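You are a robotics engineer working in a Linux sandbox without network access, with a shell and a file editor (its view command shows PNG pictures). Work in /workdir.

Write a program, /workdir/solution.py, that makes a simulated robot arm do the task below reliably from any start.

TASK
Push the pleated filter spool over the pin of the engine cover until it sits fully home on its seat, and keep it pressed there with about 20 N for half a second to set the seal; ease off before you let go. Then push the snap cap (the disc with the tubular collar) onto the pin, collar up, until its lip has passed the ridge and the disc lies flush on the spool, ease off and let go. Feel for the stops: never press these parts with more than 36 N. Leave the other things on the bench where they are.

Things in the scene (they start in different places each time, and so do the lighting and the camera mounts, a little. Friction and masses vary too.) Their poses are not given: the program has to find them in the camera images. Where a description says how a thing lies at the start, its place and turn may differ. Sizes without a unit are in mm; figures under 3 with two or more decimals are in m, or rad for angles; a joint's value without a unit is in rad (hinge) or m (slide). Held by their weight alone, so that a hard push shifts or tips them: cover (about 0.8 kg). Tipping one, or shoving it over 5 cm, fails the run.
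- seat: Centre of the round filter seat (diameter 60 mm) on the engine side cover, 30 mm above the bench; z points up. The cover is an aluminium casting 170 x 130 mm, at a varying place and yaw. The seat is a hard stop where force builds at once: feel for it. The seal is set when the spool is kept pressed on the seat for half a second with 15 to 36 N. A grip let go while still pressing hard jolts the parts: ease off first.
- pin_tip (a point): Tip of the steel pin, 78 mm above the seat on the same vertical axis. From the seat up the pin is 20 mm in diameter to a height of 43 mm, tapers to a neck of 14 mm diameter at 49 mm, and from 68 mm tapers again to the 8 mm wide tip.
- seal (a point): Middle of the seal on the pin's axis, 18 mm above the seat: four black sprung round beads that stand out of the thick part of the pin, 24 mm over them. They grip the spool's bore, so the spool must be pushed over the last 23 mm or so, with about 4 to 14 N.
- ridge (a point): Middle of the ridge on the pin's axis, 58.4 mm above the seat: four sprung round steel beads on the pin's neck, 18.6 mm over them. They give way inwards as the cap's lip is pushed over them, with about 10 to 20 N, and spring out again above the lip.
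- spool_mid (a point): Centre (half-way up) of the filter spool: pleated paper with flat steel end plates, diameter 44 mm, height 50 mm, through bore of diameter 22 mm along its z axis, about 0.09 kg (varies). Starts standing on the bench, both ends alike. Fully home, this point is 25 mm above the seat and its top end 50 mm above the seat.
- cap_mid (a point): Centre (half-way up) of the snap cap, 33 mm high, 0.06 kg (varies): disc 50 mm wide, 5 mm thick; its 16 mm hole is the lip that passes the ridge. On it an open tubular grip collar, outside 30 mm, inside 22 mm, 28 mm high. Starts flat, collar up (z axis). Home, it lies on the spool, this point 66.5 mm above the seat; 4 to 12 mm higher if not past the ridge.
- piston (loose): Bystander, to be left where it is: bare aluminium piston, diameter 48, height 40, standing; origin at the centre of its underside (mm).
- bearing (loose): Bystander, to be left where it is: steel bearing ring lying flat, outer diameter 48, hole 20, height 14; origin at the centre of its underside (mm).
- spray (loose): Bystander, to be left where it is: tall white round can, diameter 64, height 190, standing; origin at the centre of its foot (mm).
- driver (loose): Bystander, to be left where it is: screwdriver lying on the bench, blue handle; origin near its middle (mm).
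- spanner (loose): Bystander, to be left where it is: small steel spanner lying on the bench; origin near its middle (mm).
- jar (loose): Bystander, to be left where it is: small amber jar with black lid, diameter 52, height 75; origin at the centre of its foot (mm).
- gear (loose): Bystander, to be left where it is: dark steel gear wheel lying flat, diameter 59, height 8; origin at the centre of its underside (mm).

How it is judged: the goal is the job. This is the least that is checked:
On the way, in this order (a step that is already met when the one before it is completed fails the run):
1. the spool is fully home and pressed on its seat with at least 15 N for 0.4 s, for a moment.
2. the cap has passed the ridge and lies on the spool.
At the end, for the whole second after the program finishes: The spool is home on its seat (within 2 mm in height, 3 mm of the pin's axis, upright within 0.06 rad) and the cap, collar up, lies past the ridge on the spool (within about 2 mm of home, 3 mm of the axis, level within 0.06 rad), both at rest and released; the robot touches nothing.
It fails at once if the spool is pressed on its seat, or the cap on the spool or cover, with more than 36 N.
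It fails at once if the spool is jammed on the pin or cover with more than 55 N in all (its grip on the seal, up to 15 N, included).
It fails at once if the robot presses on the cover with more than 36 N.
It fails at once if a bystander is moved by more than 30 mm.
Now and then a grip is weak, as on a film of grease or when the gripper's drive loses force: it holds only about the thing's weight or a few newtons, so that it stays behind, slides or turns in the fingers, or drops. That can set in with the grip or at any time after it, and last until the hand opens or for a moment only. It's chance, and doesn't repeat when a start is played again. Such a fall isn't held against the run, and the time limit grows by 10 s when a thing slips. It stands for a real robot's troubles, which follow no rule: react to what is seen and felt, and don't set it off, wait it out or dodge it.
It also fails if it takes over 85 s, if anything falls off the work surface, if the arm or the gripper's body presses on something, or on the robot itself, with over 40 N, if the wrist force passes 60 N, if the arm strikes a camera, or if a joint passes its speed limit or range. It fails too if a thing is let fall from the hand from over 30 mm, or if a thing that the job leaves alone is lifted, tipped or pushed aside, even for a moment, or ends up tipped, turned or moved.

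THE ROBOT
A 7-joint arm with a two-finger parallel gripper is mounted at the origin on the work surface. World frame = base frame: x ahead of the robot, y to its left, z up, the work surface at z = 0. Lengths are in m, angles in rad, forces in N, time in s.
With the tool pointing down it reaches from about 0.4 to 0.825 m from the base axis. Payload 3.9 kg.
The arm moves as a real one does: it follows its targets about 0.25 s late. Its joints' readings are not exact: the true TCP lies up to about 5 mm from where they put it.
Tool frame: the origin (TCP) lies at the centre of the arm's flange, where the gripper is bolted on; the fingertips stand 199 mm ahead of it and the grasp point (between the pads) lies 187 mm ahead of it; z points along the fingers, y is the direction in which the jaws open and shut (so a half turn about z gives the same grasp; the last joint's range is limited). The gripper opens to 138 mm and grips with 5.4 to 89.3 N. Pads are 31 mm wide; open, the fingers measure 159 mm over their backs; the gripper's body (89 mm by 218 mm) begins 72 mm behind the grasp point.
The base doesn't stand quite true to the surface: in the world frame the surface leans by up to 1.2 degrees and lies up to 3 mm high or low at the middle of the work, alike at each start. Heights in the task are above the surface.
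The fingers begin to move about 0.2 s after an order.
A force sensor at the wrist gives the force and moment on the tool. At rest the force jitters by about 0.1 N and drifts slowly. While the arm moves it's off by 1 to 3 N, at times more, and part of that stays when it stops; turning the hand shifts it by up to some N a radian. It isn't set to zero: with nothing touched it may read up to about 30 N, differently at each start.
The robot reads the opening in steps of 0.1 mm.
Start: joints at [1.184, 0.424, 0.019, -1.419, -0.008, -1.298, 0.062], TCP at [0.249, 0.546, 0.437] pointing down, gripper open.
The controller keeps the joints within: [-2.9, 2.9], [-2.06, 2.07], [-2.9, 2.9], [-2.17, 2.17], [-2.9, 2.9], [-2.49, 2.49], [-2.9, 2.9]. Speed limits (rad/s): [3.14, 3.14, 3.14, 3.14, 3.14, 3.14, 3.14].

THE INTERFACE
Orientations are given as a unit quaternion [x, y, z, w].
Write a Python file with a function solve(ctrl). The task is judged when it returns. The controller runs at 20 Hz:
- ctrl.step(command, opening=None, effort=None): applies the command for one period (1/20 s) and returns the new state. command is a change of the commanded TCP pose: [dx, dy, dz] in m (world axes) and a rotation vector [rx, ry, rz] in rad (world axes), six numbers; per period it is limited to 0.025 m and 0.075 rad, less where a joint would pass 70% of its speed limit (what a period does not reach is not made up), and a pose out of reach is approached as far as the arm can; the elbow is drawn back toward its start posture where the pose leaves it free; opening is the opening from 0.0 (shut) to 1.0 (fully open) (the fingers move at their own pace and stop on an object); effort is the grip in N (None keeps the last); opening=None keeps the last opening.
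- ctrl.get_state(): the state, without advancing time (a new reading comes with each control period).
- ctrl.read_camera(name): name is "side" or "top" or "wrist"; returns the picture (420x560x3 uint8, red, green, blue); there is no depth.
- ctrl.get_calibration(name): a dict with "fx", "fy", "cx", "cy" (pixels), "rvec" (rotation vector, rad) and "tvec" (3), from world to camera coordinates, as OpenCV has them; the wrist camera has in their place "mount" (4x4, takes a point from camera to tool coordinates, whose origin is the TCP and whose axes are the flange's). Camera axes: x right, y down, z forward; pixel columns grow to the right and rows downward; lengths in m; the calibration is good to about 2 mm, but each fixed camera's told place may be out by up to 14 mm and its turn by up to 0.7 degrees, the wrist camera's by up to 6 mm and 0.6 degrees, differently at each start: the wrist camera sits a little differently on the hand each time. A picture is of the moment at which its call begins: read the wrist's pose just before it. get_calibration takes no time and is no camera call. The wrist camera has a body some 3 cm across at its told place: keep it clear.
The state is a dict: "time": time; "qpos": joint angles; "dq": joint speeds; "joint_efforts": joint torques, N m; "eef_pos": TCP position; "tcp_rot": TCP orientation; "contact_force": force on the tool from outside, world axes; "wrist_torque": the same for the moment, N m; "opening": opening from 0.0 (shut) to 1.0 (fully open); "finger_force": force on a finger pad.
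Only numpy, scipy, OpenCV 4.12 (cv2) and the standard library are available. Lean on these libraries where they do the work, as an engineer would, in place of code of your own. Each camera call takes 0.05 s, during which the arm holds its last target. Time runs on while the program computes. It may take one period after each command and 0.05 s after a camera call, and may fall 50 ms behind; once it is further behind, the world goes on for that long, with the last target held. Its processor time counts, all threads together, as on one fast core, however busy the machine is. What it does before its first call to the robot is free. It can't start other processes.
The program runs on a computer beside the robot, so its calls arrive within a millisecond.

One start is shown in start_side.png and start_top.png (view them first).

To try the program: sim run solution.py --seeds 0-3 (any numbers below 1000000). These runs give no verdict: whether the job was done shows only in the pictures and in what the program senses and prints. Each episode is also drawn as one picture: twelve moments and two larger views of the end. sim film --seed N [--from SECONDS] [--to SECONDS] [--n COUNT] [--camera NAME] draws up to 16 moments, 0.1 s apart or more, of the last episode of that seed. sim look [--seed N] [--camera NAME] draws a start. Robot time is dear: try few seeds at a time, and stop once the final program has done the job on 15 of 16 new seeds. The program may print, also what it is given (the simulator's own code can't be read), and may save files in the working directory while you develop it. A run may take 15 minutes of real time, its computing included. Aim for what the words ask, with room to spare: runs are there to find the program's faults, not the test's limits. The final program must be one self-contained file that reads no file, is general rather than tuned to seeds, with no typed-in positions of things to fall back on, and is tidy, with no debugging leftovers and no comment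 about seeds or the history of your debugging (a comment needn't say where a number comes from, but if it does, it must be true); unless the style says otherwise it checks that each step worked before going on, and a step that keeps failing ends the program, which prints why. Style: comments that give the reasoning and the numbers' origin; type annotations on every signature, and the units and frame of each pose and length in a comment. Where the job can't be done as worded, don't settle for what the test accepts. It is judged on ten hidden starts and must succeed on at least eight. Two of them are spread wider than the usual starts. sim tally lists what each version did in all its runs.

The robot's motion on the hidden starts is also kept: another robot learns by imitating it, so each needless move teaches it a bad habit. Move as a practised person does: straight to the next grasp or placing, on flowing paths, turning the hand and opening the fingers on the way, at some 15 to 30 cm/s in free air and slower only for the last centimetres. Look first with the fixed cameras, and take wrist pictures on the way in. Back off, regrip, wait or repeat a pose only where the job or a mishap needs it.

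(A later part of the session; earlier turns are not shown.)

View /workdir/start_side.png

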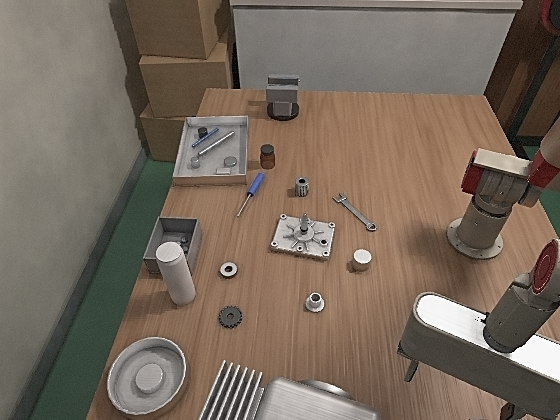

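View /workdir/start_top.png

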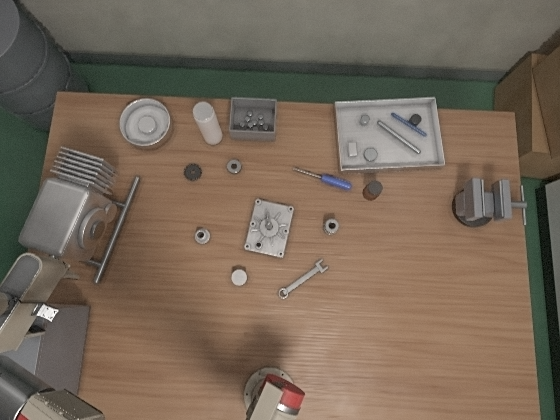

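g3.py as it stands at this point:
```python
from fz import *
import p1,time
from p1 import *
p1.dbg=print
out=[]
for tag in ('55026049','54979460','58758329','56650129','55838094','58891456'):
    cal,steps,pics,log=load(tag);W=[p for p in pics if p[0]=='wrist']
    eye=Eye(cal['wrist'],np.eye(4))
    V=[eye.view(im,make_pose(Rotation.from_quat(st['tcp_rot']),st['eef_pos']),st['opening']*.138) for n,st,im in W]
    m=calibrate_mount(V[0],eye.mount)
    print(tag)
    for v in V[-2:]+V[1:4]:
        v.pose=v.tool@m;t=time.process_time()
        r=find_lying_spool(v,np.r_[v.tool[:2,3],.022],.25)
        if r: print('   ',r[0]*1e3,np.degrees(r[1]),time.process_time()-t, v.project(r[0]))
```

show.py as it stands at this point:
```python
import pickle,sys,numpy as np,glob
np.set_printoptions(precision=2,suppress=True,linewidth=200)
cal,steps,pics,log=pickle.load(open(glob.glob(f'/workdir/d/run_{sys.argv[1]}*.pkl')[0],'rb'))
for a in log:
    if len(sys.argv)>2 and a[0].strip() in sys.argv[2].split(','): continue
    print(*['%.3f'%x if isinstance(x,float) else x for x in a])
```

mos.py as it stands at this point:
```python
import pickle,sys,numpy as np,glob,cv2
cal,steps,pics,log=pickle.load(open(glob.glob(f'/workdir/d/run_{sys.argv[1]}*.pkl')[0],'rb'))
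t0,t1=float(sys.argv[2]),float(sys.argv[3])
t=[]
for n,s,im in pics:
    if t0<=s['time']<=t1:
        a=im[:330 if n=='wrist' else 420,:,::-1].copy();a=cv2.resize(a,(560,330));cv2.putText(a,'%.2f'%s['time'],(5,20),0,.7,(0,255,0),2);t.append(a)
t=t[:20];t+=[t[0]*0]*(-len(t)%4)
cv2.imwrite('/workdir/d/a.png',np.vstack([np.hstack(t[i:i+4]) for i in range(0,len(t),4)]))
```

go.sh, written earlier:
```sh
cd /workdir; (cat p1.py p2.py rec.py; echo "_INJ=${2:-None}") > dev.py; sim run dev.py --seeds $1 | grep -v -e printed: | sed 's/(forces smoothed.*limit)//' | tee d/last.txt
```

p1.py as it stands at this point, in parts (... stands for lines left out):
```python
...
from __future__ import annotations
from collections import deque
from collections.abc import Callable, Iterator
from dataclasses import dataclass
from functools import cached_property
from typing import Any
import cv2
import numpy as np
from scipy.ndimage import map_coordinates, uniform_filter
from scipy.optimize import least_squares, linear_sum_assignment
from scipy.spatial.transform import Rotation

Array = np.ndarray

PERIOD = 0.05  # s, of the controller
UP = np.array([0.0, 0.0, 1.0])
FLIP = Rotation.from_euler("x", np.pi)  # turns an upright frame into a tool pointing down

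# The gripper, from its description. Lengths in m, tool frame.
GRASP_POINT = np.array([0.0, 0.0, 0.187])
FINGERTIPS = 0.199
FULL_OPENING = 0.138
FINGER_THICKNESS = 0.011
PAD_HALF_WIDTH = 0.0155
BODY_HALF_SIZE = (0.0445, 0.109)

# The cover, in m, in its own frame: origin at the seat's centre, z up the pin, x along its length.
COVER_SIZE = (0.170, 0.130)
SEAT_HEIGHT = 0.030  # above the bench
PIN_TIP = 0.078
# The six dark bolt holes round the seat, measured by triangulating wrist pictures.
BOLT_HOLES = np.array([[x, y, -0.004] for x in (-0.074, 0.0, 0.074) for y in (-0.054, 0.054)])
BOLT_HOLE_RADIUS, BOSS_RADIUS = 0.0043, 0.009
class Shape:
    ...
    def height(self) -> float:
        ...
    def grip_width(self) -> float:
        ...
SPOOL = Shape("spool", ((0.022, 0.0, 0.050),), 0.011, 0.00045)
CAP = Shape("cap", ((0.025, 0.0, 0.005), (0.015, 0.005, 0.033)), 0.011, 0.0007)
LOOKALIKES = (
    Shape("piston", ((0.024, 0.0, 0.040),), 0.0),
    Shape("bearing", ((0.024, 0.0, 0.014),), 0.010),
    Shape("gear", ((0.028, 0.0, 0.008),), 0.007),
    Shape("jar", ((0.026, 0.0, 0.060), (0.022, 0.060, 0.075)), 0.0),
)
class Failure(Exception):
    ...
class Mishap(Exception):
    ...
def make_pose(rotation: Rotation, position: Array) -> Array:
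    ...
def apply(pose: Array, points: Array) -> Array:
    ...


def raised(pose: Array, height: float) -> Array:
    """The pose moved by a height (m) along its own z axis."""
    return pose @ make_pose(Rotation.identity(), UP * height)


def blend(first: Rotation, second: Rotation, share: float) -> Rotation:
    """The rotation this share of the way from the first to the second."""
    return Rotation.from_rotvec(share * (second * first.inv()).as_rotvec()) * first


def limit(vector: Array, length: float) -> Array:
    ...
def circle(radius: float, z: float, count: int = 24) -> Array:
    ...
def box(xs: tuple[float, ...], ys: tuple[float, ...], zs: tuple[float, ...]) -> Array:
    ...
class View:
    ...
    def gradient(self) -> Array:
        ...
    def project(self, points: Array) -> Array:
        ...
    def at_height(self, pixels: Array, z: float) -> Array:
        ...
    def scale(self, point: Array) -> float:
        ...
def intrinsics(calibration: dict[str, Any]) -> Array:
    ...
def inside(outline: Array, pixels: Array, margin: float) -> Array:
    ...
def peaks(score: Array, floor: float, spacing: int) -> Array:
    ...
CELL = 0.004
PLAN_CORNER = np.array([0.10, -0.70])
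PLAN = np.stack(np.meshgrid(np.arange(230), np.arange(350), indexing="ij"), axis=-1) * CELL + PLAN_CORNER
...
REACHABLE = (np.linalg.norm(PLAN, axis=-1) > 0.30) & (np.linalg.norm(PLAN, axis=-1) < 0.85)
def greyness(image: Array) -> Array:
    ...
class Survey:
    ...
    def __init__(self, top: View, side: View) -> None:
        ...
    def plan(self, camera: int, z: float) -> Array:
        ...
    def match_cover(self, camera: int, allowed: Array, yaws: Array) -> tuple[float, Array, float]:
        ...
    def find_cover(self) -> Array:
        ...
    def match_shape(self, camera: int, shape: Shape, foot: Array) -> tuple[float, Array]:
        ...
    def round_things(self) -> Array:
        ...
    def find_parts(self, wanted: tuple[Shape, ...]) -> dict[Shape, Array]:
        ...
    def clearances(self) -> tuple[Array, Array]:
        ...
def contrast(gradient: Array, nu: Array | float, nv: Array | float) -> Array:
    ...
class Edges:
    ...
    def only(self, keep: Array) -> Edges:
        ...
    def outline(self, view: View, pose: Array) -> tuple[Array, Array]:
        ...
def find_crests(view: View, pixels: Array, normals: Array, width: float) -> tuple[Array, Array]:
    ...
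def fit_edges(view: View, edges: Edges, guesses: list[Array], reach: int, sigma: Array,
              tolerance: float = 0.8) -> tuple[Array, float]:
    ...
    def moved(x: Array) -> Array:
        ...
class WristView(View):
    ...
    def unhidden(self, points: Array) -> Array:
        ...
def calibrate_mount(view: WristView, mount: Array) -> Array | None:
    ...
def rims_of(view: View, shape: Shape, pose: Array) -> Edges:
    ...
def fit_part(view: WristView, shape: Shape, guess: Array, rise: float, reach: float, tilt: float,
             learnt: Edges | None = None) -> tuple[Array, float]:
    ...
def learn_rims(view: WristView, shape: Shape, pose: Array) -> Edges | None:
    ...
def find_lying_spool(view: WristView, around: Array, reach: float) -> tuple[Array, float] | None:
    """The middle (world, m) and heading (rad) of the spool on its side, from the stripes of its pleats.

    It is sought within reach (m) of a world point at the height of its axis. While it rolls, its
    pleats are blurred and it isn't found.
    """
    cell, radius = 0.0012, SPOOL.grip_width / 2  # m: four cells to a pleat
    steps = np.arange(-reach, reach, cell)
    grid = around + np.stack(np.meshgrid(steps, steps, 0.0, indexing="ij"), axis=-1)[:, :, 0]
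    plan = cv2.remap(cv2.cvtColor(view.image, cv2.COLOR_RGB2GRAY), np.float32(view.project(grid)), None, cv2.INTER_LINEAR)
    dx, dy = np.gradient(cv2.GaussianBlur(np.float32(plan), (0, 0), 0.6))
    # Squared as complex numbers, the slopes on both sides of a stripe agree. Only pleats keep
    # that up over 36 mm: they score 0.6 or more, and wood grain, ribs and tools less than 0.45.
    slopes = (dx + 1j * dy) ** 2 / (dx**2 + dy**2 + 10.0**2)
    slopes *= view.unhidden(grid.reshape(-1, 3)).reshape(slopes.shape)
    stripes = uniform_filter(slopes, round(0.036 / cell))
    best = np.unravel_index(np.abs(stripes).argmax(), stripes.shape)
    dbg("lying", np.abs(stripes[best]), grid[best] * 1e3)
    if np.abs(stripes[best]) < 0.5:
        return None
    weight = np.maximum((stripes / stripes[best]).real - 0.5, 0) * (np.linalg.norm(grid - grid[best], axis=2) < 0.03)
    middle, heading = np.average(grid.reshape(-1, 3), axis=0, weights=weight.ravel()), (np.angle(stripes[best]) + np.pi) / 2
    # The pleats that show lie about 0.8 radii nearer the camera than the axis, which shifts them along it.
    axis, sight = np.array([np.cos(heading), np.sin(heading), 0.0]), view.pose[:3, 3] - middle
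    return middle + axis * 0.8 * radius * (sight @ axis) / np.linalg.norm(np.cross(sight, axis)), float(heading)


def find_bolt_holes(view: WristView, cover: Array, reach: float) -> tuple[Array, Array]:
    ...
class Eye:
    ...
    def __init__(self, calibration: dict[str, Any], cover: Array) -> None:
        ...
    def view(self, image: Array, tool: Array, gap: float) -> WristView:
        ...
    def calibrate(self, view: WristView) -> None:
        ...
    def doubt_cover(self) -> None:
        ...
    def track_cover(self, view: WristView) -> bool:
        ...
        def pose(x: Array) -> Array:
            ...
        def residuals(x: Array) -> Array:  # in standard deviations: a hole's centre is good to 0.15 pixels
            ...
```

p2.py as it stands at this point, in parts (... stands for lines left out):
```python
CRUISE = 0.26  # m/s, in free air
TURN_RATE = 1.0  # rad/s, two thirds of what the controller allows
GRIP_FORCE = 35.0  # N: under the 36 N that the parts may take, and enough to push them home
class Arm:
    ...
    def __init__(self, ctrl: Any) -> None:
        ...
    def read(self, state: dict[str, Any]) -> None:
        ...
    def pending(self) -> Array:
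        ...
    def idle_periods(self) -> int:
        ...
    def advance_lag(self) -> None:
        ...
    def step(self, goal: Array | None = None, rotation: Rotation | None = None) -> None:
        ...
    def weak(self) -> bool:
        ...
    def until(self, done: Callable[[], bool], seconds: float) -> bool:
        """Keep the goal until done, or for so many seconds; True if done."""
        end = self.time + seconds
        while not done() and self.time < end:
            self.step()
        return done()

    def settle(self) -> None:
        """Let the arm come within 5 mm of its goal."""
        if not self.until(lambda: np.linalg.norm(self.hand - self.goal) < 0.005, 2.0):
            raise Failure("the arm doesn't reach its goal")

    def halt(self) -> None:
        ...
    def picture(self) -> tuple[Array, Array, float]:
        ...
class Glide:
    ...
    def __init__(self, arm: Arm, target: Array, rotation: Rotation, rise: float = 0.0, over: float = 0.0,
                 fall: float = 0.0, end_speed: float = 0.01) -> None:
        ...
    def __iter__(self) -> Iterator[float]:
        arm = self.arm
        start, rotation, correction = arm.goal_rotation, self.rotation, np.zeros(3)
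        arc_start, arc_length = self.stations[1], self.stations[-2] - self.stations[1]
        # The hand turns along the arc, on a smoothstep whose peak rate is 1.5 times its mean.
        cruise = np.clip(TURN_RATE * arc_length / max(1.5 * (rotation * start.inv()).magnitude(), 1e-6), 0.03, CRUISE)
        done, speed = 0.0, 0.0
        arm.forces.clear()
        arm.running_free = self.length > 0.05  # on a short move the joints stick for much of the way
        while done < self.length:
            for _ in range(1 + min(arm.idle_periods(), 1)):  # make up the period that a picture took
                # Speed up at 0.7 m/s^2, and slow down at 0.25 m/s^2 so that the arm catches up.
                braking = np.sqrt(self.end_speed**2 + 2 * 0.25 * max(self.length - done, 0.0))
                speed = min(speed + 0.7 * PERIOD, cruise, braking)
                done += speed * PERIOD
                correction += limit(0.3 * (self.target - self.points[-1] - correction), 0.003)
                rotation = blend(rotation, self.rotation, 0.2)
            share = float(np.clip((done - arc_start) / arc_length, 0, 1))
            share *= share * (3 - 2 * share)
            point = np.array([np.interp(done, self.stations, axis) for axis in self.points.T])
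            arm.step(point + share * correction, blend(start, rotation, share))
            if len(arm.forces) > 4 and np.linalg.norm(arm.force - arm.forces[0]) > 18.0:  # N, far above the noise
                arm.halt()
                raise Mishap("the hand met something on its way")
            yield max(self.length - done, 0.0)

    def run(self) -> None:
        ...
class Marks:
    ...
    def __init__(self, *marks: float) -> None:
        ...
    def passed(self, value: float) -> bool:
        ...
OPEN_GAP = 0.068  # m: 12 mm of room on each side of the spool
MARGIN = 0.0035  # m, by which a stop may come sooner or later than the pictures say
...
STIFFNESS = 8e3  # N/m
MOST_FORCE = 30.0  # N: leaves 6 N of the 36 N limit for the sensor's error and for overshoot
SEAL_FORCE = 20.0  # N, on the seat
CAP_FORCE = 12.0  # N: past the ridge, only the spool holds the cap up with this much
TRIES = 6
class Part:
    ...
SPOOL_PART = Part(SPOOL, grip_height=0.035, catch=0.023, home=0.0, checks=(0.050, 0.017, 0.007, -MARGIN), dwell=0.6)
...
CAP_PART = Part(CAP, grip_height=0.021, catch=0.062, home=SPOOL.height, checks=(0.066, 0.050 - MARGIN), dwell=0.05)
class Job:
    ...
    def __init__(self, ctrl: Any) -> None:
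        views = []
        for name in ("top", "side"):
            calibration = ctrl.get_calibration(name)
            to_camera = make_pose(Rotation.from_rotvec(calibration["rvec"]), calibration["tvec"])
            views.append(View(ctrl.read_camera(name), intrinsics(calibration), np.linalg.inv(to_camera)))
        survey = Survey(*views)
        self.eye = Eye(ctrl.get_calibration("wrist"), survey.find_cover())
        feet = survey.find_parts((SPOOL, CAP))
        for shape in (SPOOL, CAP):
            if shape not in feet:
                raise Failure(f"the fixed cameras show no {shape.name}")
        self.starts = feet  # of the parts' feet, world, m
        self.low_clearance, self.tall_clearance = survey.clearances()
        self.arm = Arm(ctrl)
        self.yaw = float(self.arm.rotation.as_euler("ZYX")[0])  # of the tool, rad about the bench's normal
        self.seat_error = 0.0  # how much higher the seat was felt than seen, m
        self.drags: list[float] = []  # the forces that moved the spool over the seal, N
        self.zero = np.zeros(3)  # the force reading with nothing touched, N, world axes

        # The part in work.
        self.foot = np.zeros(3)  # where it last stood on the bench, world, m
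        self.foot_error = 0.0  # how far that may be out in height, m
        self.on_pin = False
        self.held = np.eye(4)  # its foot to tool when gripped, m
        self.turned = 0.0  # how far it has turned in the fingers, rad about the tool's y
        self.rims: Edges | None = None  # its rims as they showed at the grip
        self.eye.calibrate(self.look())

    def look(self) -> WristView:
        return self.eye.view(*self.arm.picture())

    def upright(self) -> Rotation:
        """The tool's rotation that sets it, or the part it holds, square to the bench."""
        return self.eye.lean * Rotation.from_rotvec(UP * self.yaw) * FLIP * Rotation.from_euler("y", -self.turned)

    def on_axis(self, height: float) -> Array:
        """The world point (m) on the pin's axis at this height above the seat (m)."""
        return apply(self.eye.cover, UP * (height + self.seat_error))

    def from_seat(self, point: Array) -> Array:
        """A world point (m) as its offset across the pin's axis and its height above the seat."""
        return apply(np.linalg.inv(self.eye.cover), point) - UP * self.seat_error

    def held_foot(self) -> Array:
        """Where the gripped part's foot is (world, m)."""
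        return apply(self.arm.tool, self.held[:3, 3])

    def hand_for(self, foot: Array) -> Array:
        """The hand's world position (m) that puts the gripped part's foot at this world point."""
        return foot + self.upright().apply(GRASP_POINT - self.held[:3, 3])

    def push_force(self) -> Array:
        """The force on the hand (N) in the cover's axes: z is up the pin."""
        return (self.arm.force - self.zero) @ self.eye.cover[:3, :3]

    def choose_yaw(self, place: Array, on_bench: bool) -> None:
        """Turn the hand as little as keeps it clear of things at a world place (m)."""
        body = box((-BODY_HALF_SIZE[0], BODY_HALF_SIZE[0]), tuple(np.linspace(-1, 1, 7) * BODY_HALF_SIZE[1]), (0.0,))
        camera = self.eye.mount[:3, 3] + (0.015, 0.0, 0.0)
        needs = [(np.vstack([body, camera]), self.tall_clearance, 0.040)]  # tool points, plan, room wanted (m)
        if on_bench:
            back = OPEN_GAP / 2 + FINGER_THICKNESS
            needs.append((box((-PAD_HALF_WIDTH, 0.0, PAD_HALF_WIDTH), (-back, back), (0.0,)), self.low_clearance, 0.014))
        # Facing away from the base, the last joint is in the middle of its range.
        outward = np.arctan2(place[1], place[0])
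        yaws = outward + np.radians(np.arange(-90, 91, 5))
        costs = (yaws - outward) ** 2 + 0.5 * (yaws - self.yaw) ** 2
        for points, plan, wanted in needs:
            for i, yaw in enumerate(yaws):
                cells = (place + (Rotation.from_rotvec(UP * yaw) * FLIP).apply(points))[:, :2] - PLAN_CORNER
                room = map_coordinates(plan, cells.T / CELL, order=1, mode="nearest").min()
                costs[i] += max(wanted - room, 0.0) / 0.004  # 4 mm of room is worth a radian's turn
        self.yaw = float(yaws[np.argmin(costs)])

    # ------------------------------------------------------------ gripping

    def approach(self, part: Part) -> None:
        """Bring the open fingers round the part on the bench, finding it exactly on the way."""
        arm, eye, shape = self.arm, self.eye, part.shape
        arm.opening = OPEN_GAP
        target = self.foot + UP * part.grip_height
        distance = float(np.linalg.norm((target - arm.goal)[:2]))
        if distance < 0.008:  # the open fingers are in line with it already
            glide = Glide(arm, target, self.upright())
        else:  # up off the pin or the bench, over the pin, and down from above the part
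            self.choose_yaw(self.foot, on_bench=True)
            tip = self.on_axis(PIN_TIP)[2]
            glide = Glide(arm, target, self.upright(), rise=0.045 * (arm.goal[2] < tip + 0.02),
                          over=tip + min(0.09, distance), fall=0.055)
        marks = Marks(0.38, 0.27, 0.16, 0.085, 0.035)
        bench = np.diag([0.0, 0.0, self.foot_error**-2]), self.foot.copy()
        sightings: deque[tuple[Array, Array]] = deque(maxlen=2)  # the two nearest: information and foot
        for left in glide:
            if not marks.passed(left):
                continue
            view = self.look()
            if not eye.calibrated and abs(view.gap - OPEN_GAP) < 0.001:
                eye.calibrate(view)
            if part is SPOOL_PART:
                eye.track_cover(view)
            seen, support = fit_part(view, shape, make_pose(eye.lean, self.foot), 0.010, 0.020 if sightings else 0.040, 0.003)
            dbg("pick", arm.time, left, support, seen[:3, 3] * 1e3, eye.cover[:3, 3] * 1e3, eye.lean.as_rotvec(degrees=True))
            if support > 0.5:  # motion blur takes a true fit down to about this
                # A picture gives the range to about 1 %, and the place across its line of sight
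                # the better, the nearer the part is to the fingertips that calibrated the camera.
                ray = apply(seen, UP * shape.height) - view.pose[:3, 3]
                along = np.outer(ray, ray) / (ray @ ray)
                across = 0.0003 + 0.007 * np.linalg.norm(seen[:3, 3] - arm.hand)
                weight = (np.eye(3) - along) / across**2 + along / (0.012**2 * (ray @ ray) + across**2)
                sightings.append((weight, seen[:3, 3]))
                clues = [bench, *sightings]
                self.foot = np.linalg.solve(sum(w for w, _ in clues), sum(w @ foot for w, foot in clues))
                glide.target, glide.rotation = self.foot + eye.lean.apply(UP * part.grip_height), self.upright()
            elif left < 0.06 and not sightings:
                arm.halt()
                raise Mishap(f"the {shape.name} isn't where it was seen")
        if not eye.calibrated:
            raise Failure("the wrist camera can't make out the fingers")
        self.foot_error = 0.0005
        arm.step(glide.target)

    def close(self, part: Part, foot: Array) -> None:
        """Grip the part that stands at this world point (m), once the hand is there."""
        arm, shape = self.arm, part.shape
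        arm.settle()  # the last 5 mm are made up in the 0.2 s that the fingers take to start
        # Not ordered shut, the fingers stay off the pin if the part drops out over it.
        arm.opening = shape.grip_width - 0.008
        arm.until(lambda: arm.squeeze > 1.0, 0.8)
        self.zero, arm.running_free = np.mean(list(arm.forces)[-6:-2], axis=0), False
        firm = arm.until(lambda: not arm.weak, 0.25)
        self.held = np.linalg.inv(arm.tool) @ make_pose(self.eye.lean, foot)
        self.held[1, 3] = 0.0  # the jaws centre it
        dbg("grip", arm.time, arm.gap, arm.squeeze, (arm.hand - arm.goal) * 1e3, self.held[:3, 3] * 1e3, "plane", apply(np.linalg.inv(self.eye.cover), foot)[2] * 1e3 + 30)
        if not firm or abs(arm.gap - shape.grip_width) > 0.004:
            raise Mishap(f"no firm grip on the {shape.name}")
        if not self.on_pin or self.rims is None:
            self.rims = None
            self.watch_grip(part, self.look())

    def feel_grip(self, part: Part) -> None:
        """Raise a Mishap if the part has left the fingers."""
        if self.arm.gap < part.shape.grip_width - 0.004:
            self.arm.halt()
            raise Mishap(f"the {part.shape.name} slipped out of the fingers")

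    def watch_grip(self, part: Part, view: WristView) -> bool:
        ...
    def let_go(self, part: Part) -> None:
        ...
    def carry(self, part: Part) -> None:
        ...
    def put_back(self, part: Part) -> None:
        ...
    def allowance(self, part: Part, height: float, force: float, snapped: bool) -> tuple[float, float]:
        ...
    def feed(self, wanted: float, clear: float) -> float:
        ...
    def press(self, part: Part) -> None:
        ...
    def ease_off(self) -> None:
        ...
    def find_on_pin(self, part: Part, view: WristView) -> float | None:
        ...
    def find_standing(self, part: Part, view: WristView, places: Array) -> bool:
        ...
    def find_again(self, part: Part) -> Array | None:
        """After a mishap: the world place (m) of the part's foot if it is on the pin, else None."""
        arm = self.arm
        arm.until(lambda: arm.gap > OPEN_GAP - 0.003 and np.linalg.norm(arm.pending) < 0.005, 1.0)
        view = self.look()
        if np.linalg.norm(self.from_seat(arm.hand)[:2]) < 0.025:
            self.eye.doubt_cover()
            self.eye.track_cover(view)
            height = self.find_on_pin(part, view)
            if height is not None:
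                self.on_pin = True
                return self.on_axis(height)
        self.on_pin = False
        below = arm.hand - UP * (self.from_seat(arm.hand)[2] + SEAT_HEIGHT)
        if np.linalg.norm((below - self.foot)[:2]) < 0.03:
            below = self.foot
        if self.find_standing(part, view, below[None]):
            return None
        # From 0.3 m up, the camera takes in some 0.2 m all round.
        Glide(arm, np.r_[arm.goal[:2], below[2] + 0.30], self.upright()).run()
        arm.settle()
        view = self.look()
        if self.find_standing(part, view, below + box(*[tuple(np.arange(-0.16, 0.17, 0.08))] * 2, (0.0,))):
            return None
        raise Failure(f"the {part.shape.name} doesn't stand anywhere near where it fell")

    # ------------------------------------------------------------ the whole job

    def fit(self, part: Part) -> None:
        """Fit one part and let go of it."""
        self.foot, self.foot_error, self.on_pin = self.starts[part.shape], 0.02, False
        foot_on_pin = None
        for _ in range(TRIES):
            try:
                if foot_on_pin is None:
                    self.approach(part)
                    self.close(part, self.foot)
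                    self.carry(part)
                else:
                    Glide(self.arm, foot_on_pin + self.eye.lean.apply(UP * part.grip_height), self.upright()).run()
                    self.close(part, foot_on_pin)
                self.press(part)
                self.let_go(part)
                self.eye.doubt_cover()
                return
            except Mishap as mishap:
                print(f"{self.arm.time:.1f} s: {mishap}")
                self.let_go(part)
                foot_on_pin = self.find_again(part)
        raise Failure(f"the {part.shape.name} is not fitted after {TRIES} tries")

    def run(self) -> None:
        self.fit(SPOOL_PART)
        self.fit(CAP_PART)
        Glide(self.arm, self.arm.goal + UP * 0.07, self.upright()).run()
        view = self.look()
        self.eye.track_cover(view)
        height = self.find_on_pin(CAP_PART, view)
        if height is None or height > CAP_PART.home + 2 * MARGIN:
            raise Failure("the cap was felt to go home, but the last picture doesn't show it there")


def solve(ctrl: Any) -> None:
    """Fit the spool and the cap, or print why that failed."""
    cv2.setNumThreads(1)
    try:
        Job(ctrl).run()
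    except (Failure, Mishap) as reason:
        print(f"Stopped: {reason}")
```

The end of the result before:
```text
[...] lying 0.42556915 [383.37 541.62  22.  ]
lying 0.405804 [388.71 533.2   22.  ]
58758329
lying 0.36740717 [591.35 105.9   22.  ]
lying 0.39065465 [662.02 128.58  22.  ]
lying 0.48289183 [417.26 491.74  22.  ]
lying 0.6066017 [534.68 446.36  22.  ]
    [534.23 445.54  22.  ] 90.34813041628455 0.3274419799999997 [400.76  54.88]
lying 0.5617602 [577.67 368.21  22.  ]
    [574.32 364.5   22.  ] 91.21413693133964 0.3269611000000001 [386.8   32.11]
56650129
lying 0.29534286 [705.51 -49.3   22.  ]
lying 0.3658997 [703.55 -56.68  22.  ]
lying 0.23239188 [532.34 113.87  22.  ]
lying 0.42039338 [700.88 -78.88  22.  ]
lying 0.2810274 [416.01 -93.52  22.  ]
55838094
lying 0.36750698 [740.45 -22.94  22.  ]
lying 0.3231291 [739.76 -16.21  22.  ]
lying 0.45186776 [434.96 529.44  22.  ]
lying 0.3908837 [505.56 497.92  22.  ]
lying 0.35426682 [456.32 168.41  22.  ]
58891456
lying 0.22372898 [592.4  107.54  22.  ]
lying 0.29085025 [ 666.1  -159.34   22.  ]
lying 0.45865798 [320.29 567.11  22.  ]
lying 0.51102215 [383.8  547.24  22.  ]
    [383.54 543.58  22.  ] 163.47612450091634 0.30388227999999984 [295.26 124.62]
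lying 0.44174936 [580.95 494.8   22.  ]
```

```bash
cd /workdir; python3 - <<'E'
s=open('p1.py').read()
old=s[s.index("    # Squared as complex numbers"):s.index("    weight = np.maximum((stripes")]
new='''    # Squared as complex numbers, the slopes on both sides of a stripe agree. Pleats keep that up
    # over 36 mm, unlike ribs and tools, but not over 100 mm, unlike the grain of the wood.
    slopes = (dx + 1j * dy) ** 2 / (dx**2 + dy**2 + 10.0**2)
    slopes *= view.unhidden(grid.reshape(-1, 3)).reshape(slopes.shape)
    stripes, wide = (uniform_filter(slopes, round(size / cell)) for size in (0.036, 0.100))
    score = np.abs(stripes) - np.maximum((wide * np.exp(-1j * np.angle(stripes))).real, 0)
    best = np.unravel_index(score.argmax(), score.shape)
    dbg("lying", score[best], grid[best] * 1e3)
    if score[best] < 0.42:
        return None
'''
s=s.replace(old,new)
open('p1.py','w').write(s)
E
python3 g3.py | grep lying | cut -c1-14 | tr '\n' ' '
```

```text
lying 0.210591 lying 0.225189 lying 0.444875 lying 0.422371 lying 0.196335 lying 0.257035 lying 0.577705 lying 0.496322 lying 0.377301 lying 0.329373 lying 0.188557 lying 0.217964 lying 0.347514 lying 0.311106 lying 0.277654 lying 0.232779 lying 0.249801 lying 0.221713 lying 0.268801 lying 0.226399 lying 0.252140 lying 0.234553 lying 0.354952 lying 0.294400 lying 0.187119 lying 0.209398 lying 0.225076 lying 0.442023 lying 0.367893 lying 0.302897
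```

```bash
cd /workdir; python3 - <<'E'
s=open('p2.py').read()
def rep(a,b):
    global s
    assert s.count(a)==1,(s.count(a),a)
    s=s.replace(a,b)
def between(a,b,new):
    global s
    i=s.index(a);j=s.index(b,i);s=s[:i]+new+s[j:]

between('    def settle(self)','    def halt(','''    def beware(self) -> None:
        """Draw back and raise a Mishap if the hand has run into something."""
        bump = self.force - self.forces[0]
        if len(self.forces) > 4 and np.linalg.norm(bump) > 18.0:  # N; in free air it changes by up to 14
            self.running_free = False
            self.step(self.hand + limit(bump, 0.012))
            raise Mishap("the hand met something on its way")

    def settle(self) -> None:
        """Let the arm come within 5 mm of its goal."""
        deadline = self.time + 2.0
        while np.linalg.norm(self.hand - self.goal) > 0.005:
            if self.time > deadline:
                raise Failure("the arm doesn't reach its goal")
            self.step()
            self.beware()

''')
between('            if len(arm.forces) > 4 and np.linalg.norm(arm.force - arm.forces[0])','            yield max(','            arm.beware()\n')
rep('''        self.low_clearance, self.tall_clearance = survey.clearances()
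''','''        self.low_clearance, self.tall_clearance = survey.clearances()
        self.survey_error: Array | None = None  # from the fixed cameras' places to the true ones, world, m
''')
rep('''        return self.eye.lean * Rotation.from_rotvec(UP * self.yaw) * FLIP * Rotation.from_euler("y", -self.turned)
''','''        return self.eye.lean * pointing_down(self.yaw, self.turned)
''')
between('    def choose_yaw(','    # ------------------------------------------------------------ gripping','''    def room(self, plan: Array, points: Array) -> Array:
        """What a plan of clearances gives (m) at these world points (m)."""
        shift = 0.0 if self.survey_error is None else self.survey_error
        return map_coordinates(plan, ((points - shift)[:, :2] - PLAN_CORNER).T / CELL, order=1, mode="nearest")

    def finger_room(self, place: Array, rotation: Rotation) -> float:
        """How far (m) the open fingers stay from other things, at this world place (m) and rotation."""
        back = OPEN_GAP / 2 + FINGER_THICKNESS
        corners = box((-PAD_HALF_WIDTH, 0.0, PAD_HALF_WIDTH), (-back, back), (0.0,))
        return float(self.room(self.low_clearance, place + rotation.apply(corners)).min())

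    def lack_of_room(self, place: Array, yaw: float, tilt: float, on_bench: bool) -> float:
        """By how much (m) the hand wants room at a world place (m), with this yaw and tilt (rad)."""
        rotation = pointing_down(yaw, tilt)
        body = place + rotation.apply(BODY_FACE - GRASP_POINT)
        camera = place + rotation.apply(self.eye.mount[:3, 3] + (0.015, 0.0, 0.0) - GRASP_POINT)
        # The spray can is the one tall thing, and its plan is rough: 40 mm of room are wanted.
        lack = max(0.040 - self.room(self.tall_clearance, np.vstack([body, camera])).min(), 0.0)
        if on_bench:
            lack += max(0.014 - self.finger_room(place, rotation), 0.0)
        if tilt:  # the body comes down to 40 mm above the bench, and the wrist must stay within reach
            lack += np.maximum(0.020 - self.room(self.low_clearance, body), 0.0).mean() * 4
            lack += max(abs(np.hypot(*(place - rotation.apply(UP * 0.3))[:2]) - 0.61) - 0.17, 0.0)
        return float(lack)

    def choose_yaw(self, place: Array, on_bench: bool) -> None:
        """Turn the hand as little as keeps it clear of things at a world place (m)."""
        # Facing away from the base, the last joint is in the middle of its range.
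        outward = np.arctan2(place[1], place[0])
        yaws = outward + np.radians(np.arange(-90, 91, 5))
        lacks = np.array([self.lack_of_room(place, yaw, self.turned, on_bench) for yaw in yaws])
        costs = (yaws - outward) ** 2 + 0.5 * (yaws - self.yaw) ** 2 + lacks / 0.004  # 4 mm are worth a radian
        self.yaw = float(yaws[np.argmin(costs)])

''')
rep('''        target = self.foot + UP * part.grip_height
        distance = float(np.linalg.norm((target - arm.goal)[:2]))
        if distance < 0.008:  # the open fingers are in line with it already
            glide = Glide(arm, target, self.upright())
        else:  # up off the pin or the bench, over the pin, and down from above the part
            self.choose_yaw(self.foot, on_bench=True)
            tip = self.on_axis(PIN_TIP)[2]
            glide = Glide(arm, target, self.upright(), rise=0.045 * (arm.goal[2] < tip + 0.02),
                          over=tip + min(0.09, distance), fall=0.055)
''','''        distance = float(np.linalg.norm((self.foot - arm.goal)[:2]))
        in_line = distance < 0.008  # whether the open fingers can go straight down round it
        if not in_line:
            self.choose_yaw(self.foot, on_bench=True)
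        # If it has fallen against something, holding it 7 mm higher may keep the fingertips above that.
        grip = UP * (part.grip_height + 0.007 * (self.finger_room(self.foot, self.upright()) < 0.004))
        if in_line:
            glide = Glide(arm, self.foot + grip, self.upright())
        else:  # up off the pin or the bench, over the pin, and down from above the part
            tip = self.on_axis(PIN_TIP)[2]
            glide = Glide(arm, self.foot + grip, self.upright(), rise=0.045 * (arm.goal[2] < tip + 0.02),
                          over=tip + min(0.09, distance), fall=0.055)
''')
rep("self.foot + eye.lean.apply(UP * part.grip_height), self.upright()\n            elif","self.foot + eye.lean.apply(grip), self.upright()\n            elif")
rep('''        self.foot_error = 0.0005
''','''        self.foot_error = 0.0005
        if self.survey_error is None:  # the fixed cameras are out by much the same all over the bench
            self.survey_error = (self.foot - self.starts[shape]) * (1, 1, 0)
            self.starts = {shape: foot + self.survey_error for shape, foot in self.starts.items()}
            eye.cover[:3, 3] += self.survey_error * (not eye.cover_seen)
''')
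between('    def close(self','    def feel_grip','''    def clasp(self, shape: Shape) -> None:
        """Close the fingers on a part once the hand is there, and check the grip."""
        arm = self.arm
        arm.settle()  # the last 5 mm are made up in the 0.2 s that the fingers take to start
        # Not ordered shut, the fingers stay off the pin if the part drops out over it.
        arm.opening = shape.grip_width - 0.008
        arm.until(lambda: arm.squeeze > 1.0, 0.8)
        self.zero, arm.running_free = np.mean(list(arm.forces)[-6:-2], axis=0), False
        if not arm.until(lambda: not arm.weak, 0.25) or abs(arm.gap - shape.grip_width) > 0.004:
            raise Mishap(f"no firm grip on the {shape.name}")

    def grip(self, part: Part, foot: Array) -> None:
        """Grip the part that stands at this world point (m), and note how it sits in the fingers."""
        arm = self.arm
        self.clasp(part.shape)
        self.held = np.linalg.inv(arm.tool) @ make_pose(self.eye.lean, foot)
        self.held[1, 3] = 0.0  # the jaws centre it
        dbg("grip", arm.time, arm.gap, arm.squeeze, (arm.hand - arm.goal) * 1e3, self.held[:3, 3] * 1e3, "plane", apply(np.linalg.inv(self.eye.cover), foot)[2] * 1e3 + 30)
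        if not self.on_pin or self.rims is None:
            self.rims = None
            self.watch_grip(part, self.look())

''')
between('''        self.on_pin = False
        below =''','    # ------------------------------------------------------------ the whole job','''        self.on_pin = False
        below = self.on_bench(arm.hand)
        if np.linalg.norm((below - self.foot)[:2]) < 0.03:
            below = self.foot
        if self.find_standing(part, view, below[None]):
            return None
        # From 0.3 m up and 70 mm back, the camera takes in 0.15 m or more all round, past the fingers.
        lookout = below + UP * 0.30 - self.upright().apply([0.07, 0.0, 0.0])
        Glide(arm, lookout, self.upright(), rise=0.5 * max(lookout[2] - arm.goal[2], 0.0)).run()
        arm.settle()
        steps = tuple(np.arange(-0.16, 0.17, 0.08))
        for _ in range(3):  # it may still be rolling
            view = self.look()
            self.eye.track_cover(view)
            if self.find_standing(part, view, below + box(steps, steps, (0.0,))):
                return None
            lying = find_lying_spool(view, below + UP * SPOOL.grip_width / 2, 0.3) if part is SPOOL_PART else None
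            # Stripes where the bench was taken from the start belong to something else.
            if lying and (self.room(self.low_clearance, lying[0][None]) > 0 or
                          np.linalg.norm(lying[0] - self.starts[SPOOL]) < 0.06):
                self.stand_up(*lying)
                return None
            arm.until(lambda: False, 0.5)
        raise Failure(f"the {part.shape.name} has fallen where, or so that, it can't be picked up")

    def stand_up(self, middle: Array, heading: float) -> None:
        """Stand the spool where it started, from lying with this middle (world, m) and heading (rad).

        A level hand would strike the bench, so the quarter turn goes from a tilt of 45 degrees
        one way to the same tilt the other way.
        """
        arm, radius = self.arm, SPOOL.grip_width / 2
        outward = np.arctan2(middle[1], middle[0])
        self.yaw = float(outward + (heading - outward + np.pi / 2) % np.pi - np.pi / 2)
        middle = self.on_bench(middle) + UP * radius
        self.turned = min((-np.pi / 4, np.pi / 4), key=lambda tilt: self.lack_of_room(middle, self.yaw, tilt, True))
        dbg("stand", arm.time, middle * 1e3, np.degrees(self.yaw), self.turned, self.lack_of_room(middle, self.yaw, self.turned, True))
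        lift = UP * 0.005  # keeps the tilted fingertips' corners 7 mm off the bench
        glide = Glide(arm, middle + lift, self.upright(), over=arm.goal[2], fall=0.10)
        marks, lying = Marks(0.10, 0.05), None
        for left in glide:
            if marks.passed(left):
                seen = find_lying_spool(self.look(), middle, 0.08)
                dbg("lie", arm.time, left, seen and (seen[0] * 1e3, np.degrees(seen[1])))
                lying = seen or lying
                if not lying:
                    arm.halt()
                    raise Mishap("the spool has rolled on")
                middle = lying[0]
                glide.target = middle + lift
        arm.step(glide.target)
        self.clasp(SPOOL)

        in_hand = apply(np.linalg.inv(arm.tool), middle) * (1, 0, 1)
        self.foot, self.foot_error, self.turned = self.on_bench(self.starts[SPOOL]), 0.004, -self.turned
        self.held = raised(make_pose(self.upright().inv() * self.eye.lean, in_hand), -SPOOL.height / 2)
        self.choose_yaw(self.foot, on_bench=True)
        # It passes over the pin only if that is near the way.
        way = np.linspace(middle, self.foot, 10)
        near_pin = np.linalg.norm((way - self.on_axis(0.0))[:, :2], axis=1).min() < 0.2
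        rise = 0.13 if near_pin else 0.08
        for _ in Glide(arm, self.hand_for(self.foot + UP * 0.012), self.upright(), rise, middle[2] + rise + 0.05, rise):
            self.feel_grip(SPOOL_PART)
        arm.settle()
        self.zero, arm.running_free, deadline = arm.force, False, arm.time + 3.0
        while self.push_force()[2] < 5.0 and arm.time < deadline:  # its length in the fingers is good to some mm
            arm.step(arm.goal - UP * self.feed(14.0, 0.0))
        dbg("stood", arm.time, self.held_foot() * 1e3, self.foot * 1e3, self.push_force())
        arm.halt()
        self.let_go(SPOOL_PART)
        Glide(arm, self.foot + UP * 0.12, self.upright(), rise=0.02).run()

''')
rep('''    def held_foot(self)''','''    def on_bench(self, point: Array) -> Array:
        """The point of the bench (world, m) under a world point (m)."""
        return point - UP * (self.from_seat(point)[2] + SEAT_HEIGHT)

    def held_foot(self)''')
s=s.replace('on_bench: bool','low: bool').replace('on_bench=','low=').replace('if on_bench:','if low:').replace('self.turned, on_bench)','self.turned, low)')
between('''        foot_on_pin = None
        for _ in range(TRIES)''','''        raise Failure(f"the {part.shape.name} is not fitted''','''        for attempt in range(TRIES):
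            try:
                foot_on_pin = self.find_again(part) if attempt else None
                if foot_on_pin is None:
                    self.approach(part)
                    self.grip(part, self.foot)
                    self.carry(part)
                else:
                    Glide(self.arm, foot_on_pin + self.eye.lean.apply(UP * part.grip_height), self.upright()).run()
                    self.grip(part, foot_on_pin)
                self.press(part)
                self.let_go(part)
                self.eye.doubt_cover()
                return
            except Mishap as mishap:
                print(f"{self.arm.time:.1f} s: {mishap}")
                self.let_go(part)
''')
open('p2.py','w').write(s)

s=open('p1.py').read()
rep('BODY_HALF_SIZE = (0.0445, 0.109)\n','BODY_FACE = np.array([[x, y, 0.115] for x in (-0.0445, 0.0445) for y in np.linspace(-0.109, 0.109, 7)])\n')
rep('FLIP = Rotation.from_euler("x", np.pi)  # turns an upright frame into a tool pointing down\n','')
rep('def blend(','''def pointing_down(yaw: float, tilt: float) -> Rotation:
    """The rotation of a tool pointing down with this yaw, then tilted about its own y axis (rad)."""
    return Rotation.from_euler("ZXY", [yaw, np.pi, -tilt])


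def blend(''')
open('p1.py','w').write(s)
E
grep -n FLIP p1.py p2.py; bash go.sh 17-18 '{"spool":[0.7,0.9,1.1,1.3]}'
```

```text
seed 17: ran (44.44 s, 0.49 s of it while the program computed)
  peaks : {'wrist_N': 24.61, 'joint_speed': 0.51}
    5.0 s: the spool slipped out of the fingers
    tag 55026049
seed 18: ran (9.46 s, 0.76 s of it while the program computed)
  peaks : {'wrist_N': 5.16, 'joint_speed': 0.17}
    4.9 s: the spool slipped out of the fingers
    Stopped: the spool has fallen where, or so that, it can't be picked up
    tag 54979460
seed 17 drawn, picture: /workdir/pics/film_59_17.png
seed 18 drawn, picture: /workdir/pics/film_59_18.png
2 run
```

```bash
cd /workdir; python3 show.py 55026049 P,E,search,inhand | head -60; python3 show.py 54979460 P,E,search,inhand;  python3 mos.py 54979460 5 10
```

View /workdir/pics/film_59_17.png

View /workdir/d/a.png

```text
pick 1.158 0.377 0.000 [420.93 172.74   0.  ] [588.   8.  30.] [0. 0. 0.]
pick 1.608 0.260 0.695 [438.25 155.11 -12.06] [588.   8.  30.] [0. 0. 0.]
pick 2.008 0.156 0.792 [436.47 160.35  -7.67] [588.   8.  30.] [0. 0. 0.]
pick 2.308 0.082 0.854 [436.   162.59  -5.  ] [588.   8.  30.] [0. 0. 0.]
pick 2.608 0.031 0.856 [436.07 163.52  -2.91] [588.   8.  30.] [0. 0. 0.]
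grip 3.608 0.044 35.048 [ 0.9  -0.6   0.44] [ -0.51   0.   222.43] plane -3.569
carry 4.008 0.277 False [603.08  -1.48  30.  ] [0. 0. 0.]
carry 4.308 0.199 False [603.08  -1.48  30.  ] [0. 0. 0.]
carry 4.658 0.108 True [605.6    0.26  31.37] [-1.19 -0.18  0.  ]
carry 4.858 0.064 True [605.54   0.19  31.24] [-1.21 -0.39  0.  ]
lying 0.50072014 [496.52 144.79  21.95]
stand 6.708 [498.51 141.53  18.99] -55.325 0.785 0.005
lying 0.52781415 [489.31 156.33  18.99]
lie 8.992 0.100 (array([497.36, 144.39,  18.99]), np.float64(123.89515093993577))
lying 0.53239745 [484.56 165.19  18.99]
lie 9.442 0.047 (array([496.39, 145.49,  18.99]), np.float64(123.21658530627334))
stood 21.992 [436.38 162.63  -3.68] [436.01 163.26  -3.92] [0.08 0.02 0.18]
pick 23.942 0.083 0.923 [435.88 165.36  -1.6 ] [605.1    0.01  30.8 ] [-1.24 -0.4   0.  ]
pick 24.292 0.035 0.952 [435.94 165.41  -1.51] [605.1    0.01  30.8 ] [-1.24 -0.4   0.  ]
grip 25.392 0.044 35.054 [1.22 1.16 1.08] [ -0.07   0.   223.11] plane 1.929
carry 25.792 0.276 False [605.1    0.01  30.8 ] [-1.24 -0.4   0.  ]
carry 26.092 0.198 False [605.1    0.01  30.8 ] [-1.24 -0.4   0.  ]
carry 26.642 0.064 True [604.94   0.32  30.72] [-1.36 -0.33  0.  ]
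carry 26.992 0.013 True [605.03   0.15  30.91] [-1.4 -0.3  0. ]
hover 27.542 True [605.17   0.04  30.64] [-1.42 -0.29  0.  ]
home 31.392 spool 1.417 [-6.56  1.95 24.32] 25.268
pick 33.092 0.379 0.000 [ 567.08 -213.48    0.  ] [605.17   0.04  30.64] [-1.42 -0.29  0.  ]
pick 33.542 0.270 0.985 [ 568.62 -215.19    5.92] [605.17   0.04  30.64] [-1.42 -0.29  0.  ]
pick 33.992 0.153 0.985 [ 568.52 -215.06    5.18] [605.17   0.04  30.64] [-1.42 -0.29  0.  ]
pick 34.292 0.080 0.937 [ 568.77 -214.56    5.94] [605.17   0.04  30.64] [-1.42 -0.29  0.  ]
pick 34.592 0.030 0.892 [ 569.07 -214.36    5.99] [605.17   0.04  30.64] [-1.42 -0.29  0.  ]
grip 35.642 0.029 35.072 [0.47 0.58 1.04] [ -0.34   0.   209.06] plane 0.174
carry 36.042 0.258 False [605.17   0.04  30.64] [-1.42 -0.29  0.  ]
carry 36.342 0.180 False [605.17   0.04  30.64] [-1.42 -0.29  0.  ]
carry 36.842 0.061 True [601.     0.23  30.29] [-1.4  -0.26  0.  ]
carry 37.192 0.011 True [600.86   0.22  30.72] [-1.35 -0.22  0.  ]
hover 37.742 True [600.92   0.23  30.53] [-1.29 -0.23  0.  ]
home 40.542 cap 0.320 [-3.92  1.41 12.05] 24.000
onpin 43.092 0.806 [-1.38 -1.21] 49.158
pick 0.783 0.367 0.613 [460.18 306.78 -12.32] [572.  76.  30.] [0. 0. 0.]
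pick 1.183 0.263 0.836 [458.19 310.04  -8.84] [572.  76.  30.] [0. 0. 0.]
pick 1.583 0.159 0.878 [457.86 311.15  -9.23] [572.  76.  30.] [0. 0. 0.]
pick 1.933 0.075 0.895 [457.17 312.55  -7.93] [572.  76.  30.] [0. 0. 0.]
pick 2.183 0.033 0.875 [456.99 313.35  -6.82] [572.  76.  30.] [0. 0. 0.]
grip 3.183 0.044 35.041 [0.67 0.08 0.41] [ -0.67   0.   222.41] plane -7.101
carry 3.583 0.303 False [568.11  75.71  30.  ] [0. 0. 0.]
carry 3.883 0.225 False [568.11  75.71  30.  ] [0. 0. 0.]
carry 4.533 0.065 True [573.02  72.51  28.98] [-1.25 -0.3   0.  ]
carry 4.783 0.024 True [573.06  73.04  28.76] [-1.2  -0.28  0.  ]
onpin 5.333 0.337 [3.18 7.9 ] 2.946
lying 0.27539626 [652.66 315.23  20.55]
lying 0.27228287 [707.86 -90.37  20.55]
lying 0.2753836 [706.66 -90.37  20.55]
```

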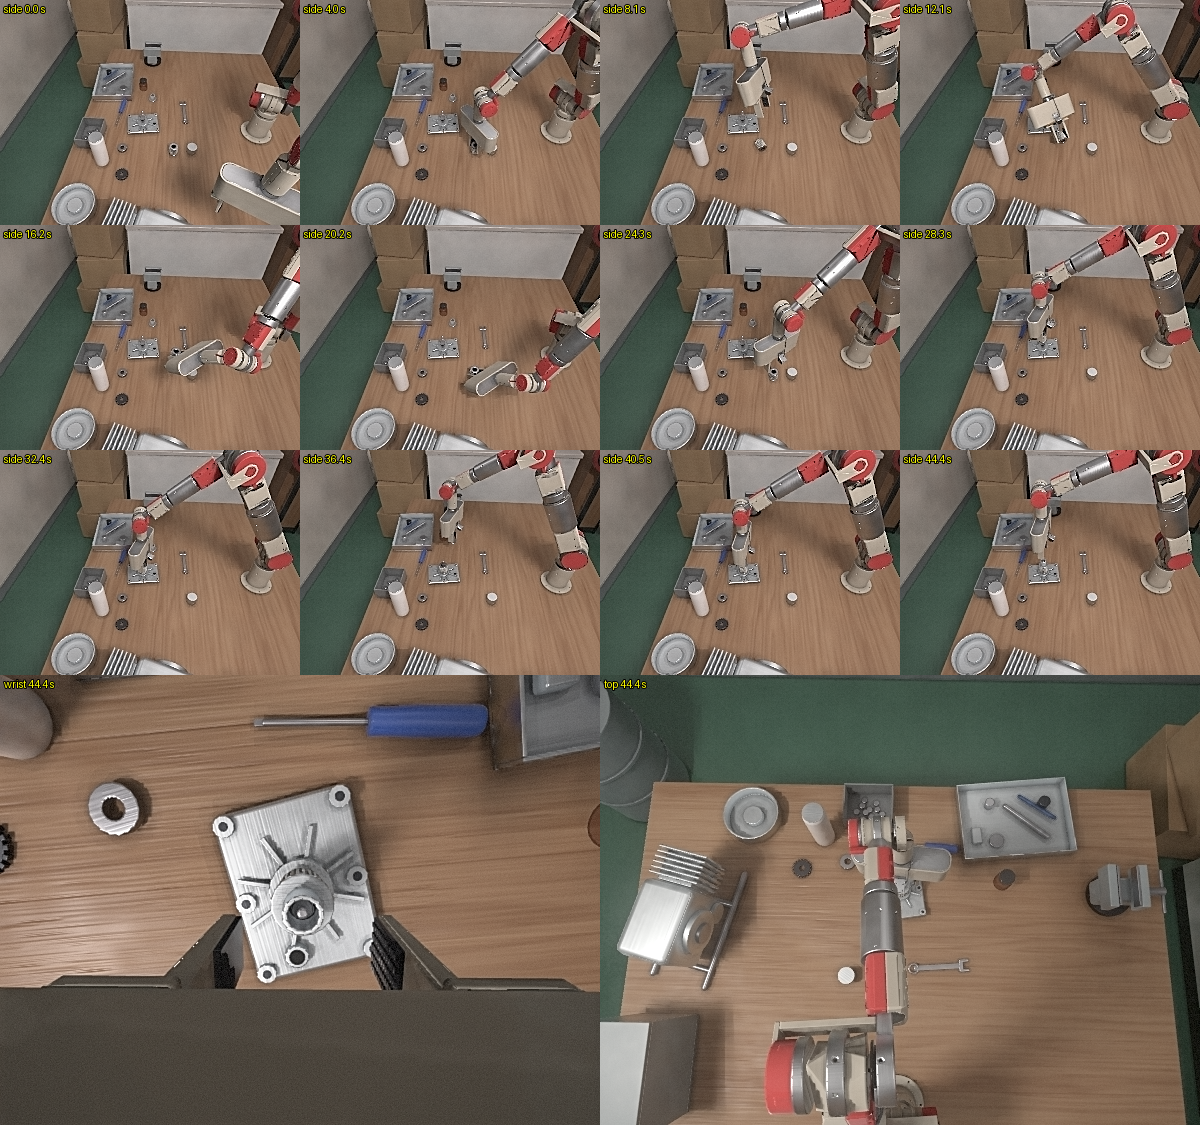

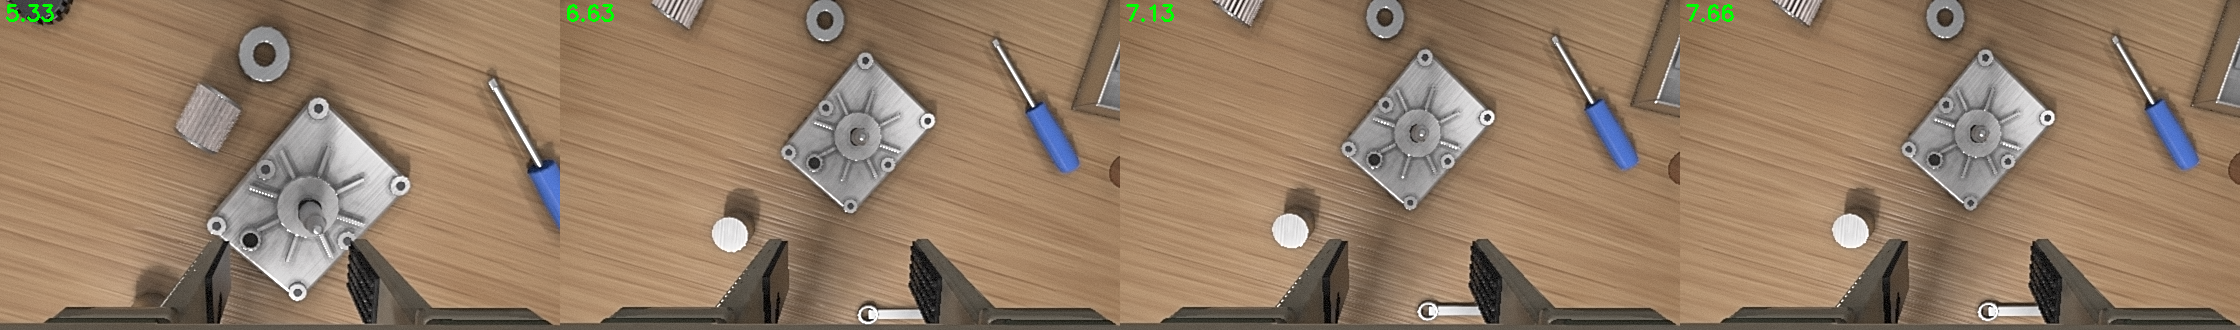

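```bash
cd /workdir; python3 - <<'E'
s=open('p2.py').read()
def rep(a,b):
    global s
    assert s.count(a)==1,(s.count(a),a)
    s=s.replace(a,b)
def between(a,b,new):
    global s
    i=s.index(a);j=s.index(b,i);s=s[:i]+new+s[j:]
between('        # From 0.3 m up and 70','        raise Failure(f"the {part.shape.name} has fallen','''        # From 0.3 m up, the camera takes in the bench from 0.07 m behind the hand to 0.2 m ahead of it.
        ahead, steps = self.upright().apply([1.0, 0.0, 0.0]), tuple(np.arange(-0.16, 0.17, 0.08))
        for shift in (-0.06, 0.12, -0.18):
            lookout = below + ahead * shift + UP * 0.30
            lookout[:2] *= np.clip(np.hypot(*lookout[:2]), 0.40, 0.72) / np.hypot(*lookout[:2])  # within reach
            Glide(arm, lookout, self.upright(), rise=0.5 * max(lookout[2] - arm.goal[2], 0.0)).run()
            arm.settle()
            view, centre = self.look(), self.on_bench(lookout + ahead * 0.06)
            self.eye.track_cover(view)
            if self.find_standing(part, view, centre + box(steps, steps, (0.0,))):
                return None
            lying = find_lying_spool(view, centre + UP * SPOOL.grip_width / 2, 0.3) if part is SPOOL_PART else None
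            # Stripes where the bench was taken from the start belong to something else.
            if lying and (self.room(self.low_clearance, lying[0][None]) > 0
                          or np.linalg.norm(lying[0] - self.starts[SPOOL]) < 0.06):
                self.stand_up(*lying)
                return None
''')
between('        # It passes over the pin only','        dbg("stood"','''        for _ in Glide(arm, self.hand_for(self.foot + UP * 0.008), self.upright(), rise=0.04, over=0.22, fall=0.04):
            self.feel_grip(SPOOL_PART)
        arm.settle()
        # Its place in the fingers is known only to some millimetres, so feel for the bench.
        self.zero, arm.running_free, deadline = arm.force, False, arm.time + 3.0
        while self.push_force()[2] < 5.0 and arm.time < deadline:
            arm.step(arm.goal - UP * self.feed(MOST_FORCE, 0.0))
''')
open('p2.py','w').write(s)
E
bash go.sh 18 '{"spool":[0.7,0.9,1.1,1.3]}';  bash go.sh 20-21 '{"spool":[0.7,0.9,1.1,1.3]}'; for t in 54979460 55838094 58758329; do python3 show.py $t P,E,search,inhand,carry,pick,hover; done
```

```text
seed 18: ran (11.95 s, 0.9 s of it while the program computed)
  peaks : {'wrist_N': 5.35, 'joint_speed': 0.23}
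    5.0 s: the spool slipped out of the fingers
    Stopped: the spool has fallen where, or so that, it can't be picked up
    tag 54979460
seed 18 drawn, picture: /workdir/pics/film_60_18.png
1 run
seed 20: ran (36.56 s, 0.46 s of it while the program computed)
  peaks : {'wrist_N': 27.27, 'joint_speed': 0.42}
    5.4 s: the spool slipped out of the fingers
    tag 55838094
seed 21: ran (22.74 s, 0.24 s of it while the program computed)
  peaks : {'wrist_N': 26.65, 'joint_speed': 0.23}
    3.7 s: the grip on the spool is weak
    tag 58758329
seed 20 drawn, picture: /workdir/pics/film_62_20.png
seed 21 drawn, picture: /workdir/pics/film_62_21.png
2 run
grip 3.233 0.044 35.041 [0.77 0.1  0.41] [ -0.76   0.   222.4 ] plane -7.039
onpin 5.383 0.413 [2.69 7.86] 2.450
lying 0.27802426 [711.66 -84.34  20.69]
lying 0.41622427 [777.64 138.06  20.28]
lying 0.24851473 [343.11 -57.37  21.09]
grip 3.858 0.044 35.048 [0.52 0.91 0.3 ] [ -0.89   0.   222.3 ] plane -1.811
lying 0.53336847 [547.5  140.97  22.  ]
stand 7.058 [550.85 137.66  20.3 ] 69.770 0.785 0.059
lying 0.5170339 [544.05 123.66  20.3 ]
lie 8.708 0.096 (array([549.76, 136.28,  20.3 ]), np.float64(70.42914728693881))
lying 0.5421391 [541.76 110.28  20.3 ]
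lie 9.008 0.042 (array([551.16, 133.47,  20.3 ]), np.float64(70.96390328762662))
stood 15.908 [550.59 155.69  -4.2 ] [551.99 157.87  -2.04] [-1.95  0.75  5.2 ]
grip 19.208 0.044 35.053 [0.58 1.33 0.58] [  0.15   0.   222.61] plane 0.516
home 24.958 spool 0.420 [-4.9   0.38 23.34] 24.905
grip 28.358 0.029 35.253 [0.2  1.25 0.62] [  0.6    0.   208.64] plane 1.646
home 33.208 cap -0.517 [-3.15  0.68 12.65] 24.000
onpin 35.208 0.763 [-0.62  1.63] 47.566
grip 3.442 0.043 35.069 [0.6  0.28 0.36] [ -0.79   0.   222.36] plane -4.878
grip 5.092 0.043 35.058 [ 0.54 -0.03  0.95] [ -0.54   0.   222.94] plane -4.764
home 11.542 spool -0.310 [-5.47 -0.05 22.74] 24.820
grip 14.742 0.030 35.054 [-0.38 -0.13  0.88] [  0.28   0.   208.88] plane -2.132
home 19.392 cap -1.171 [-3.53  0.54 12.42] 24.000
onpin 21.392 0.886 [-1.32 -0.59] 46.874
```

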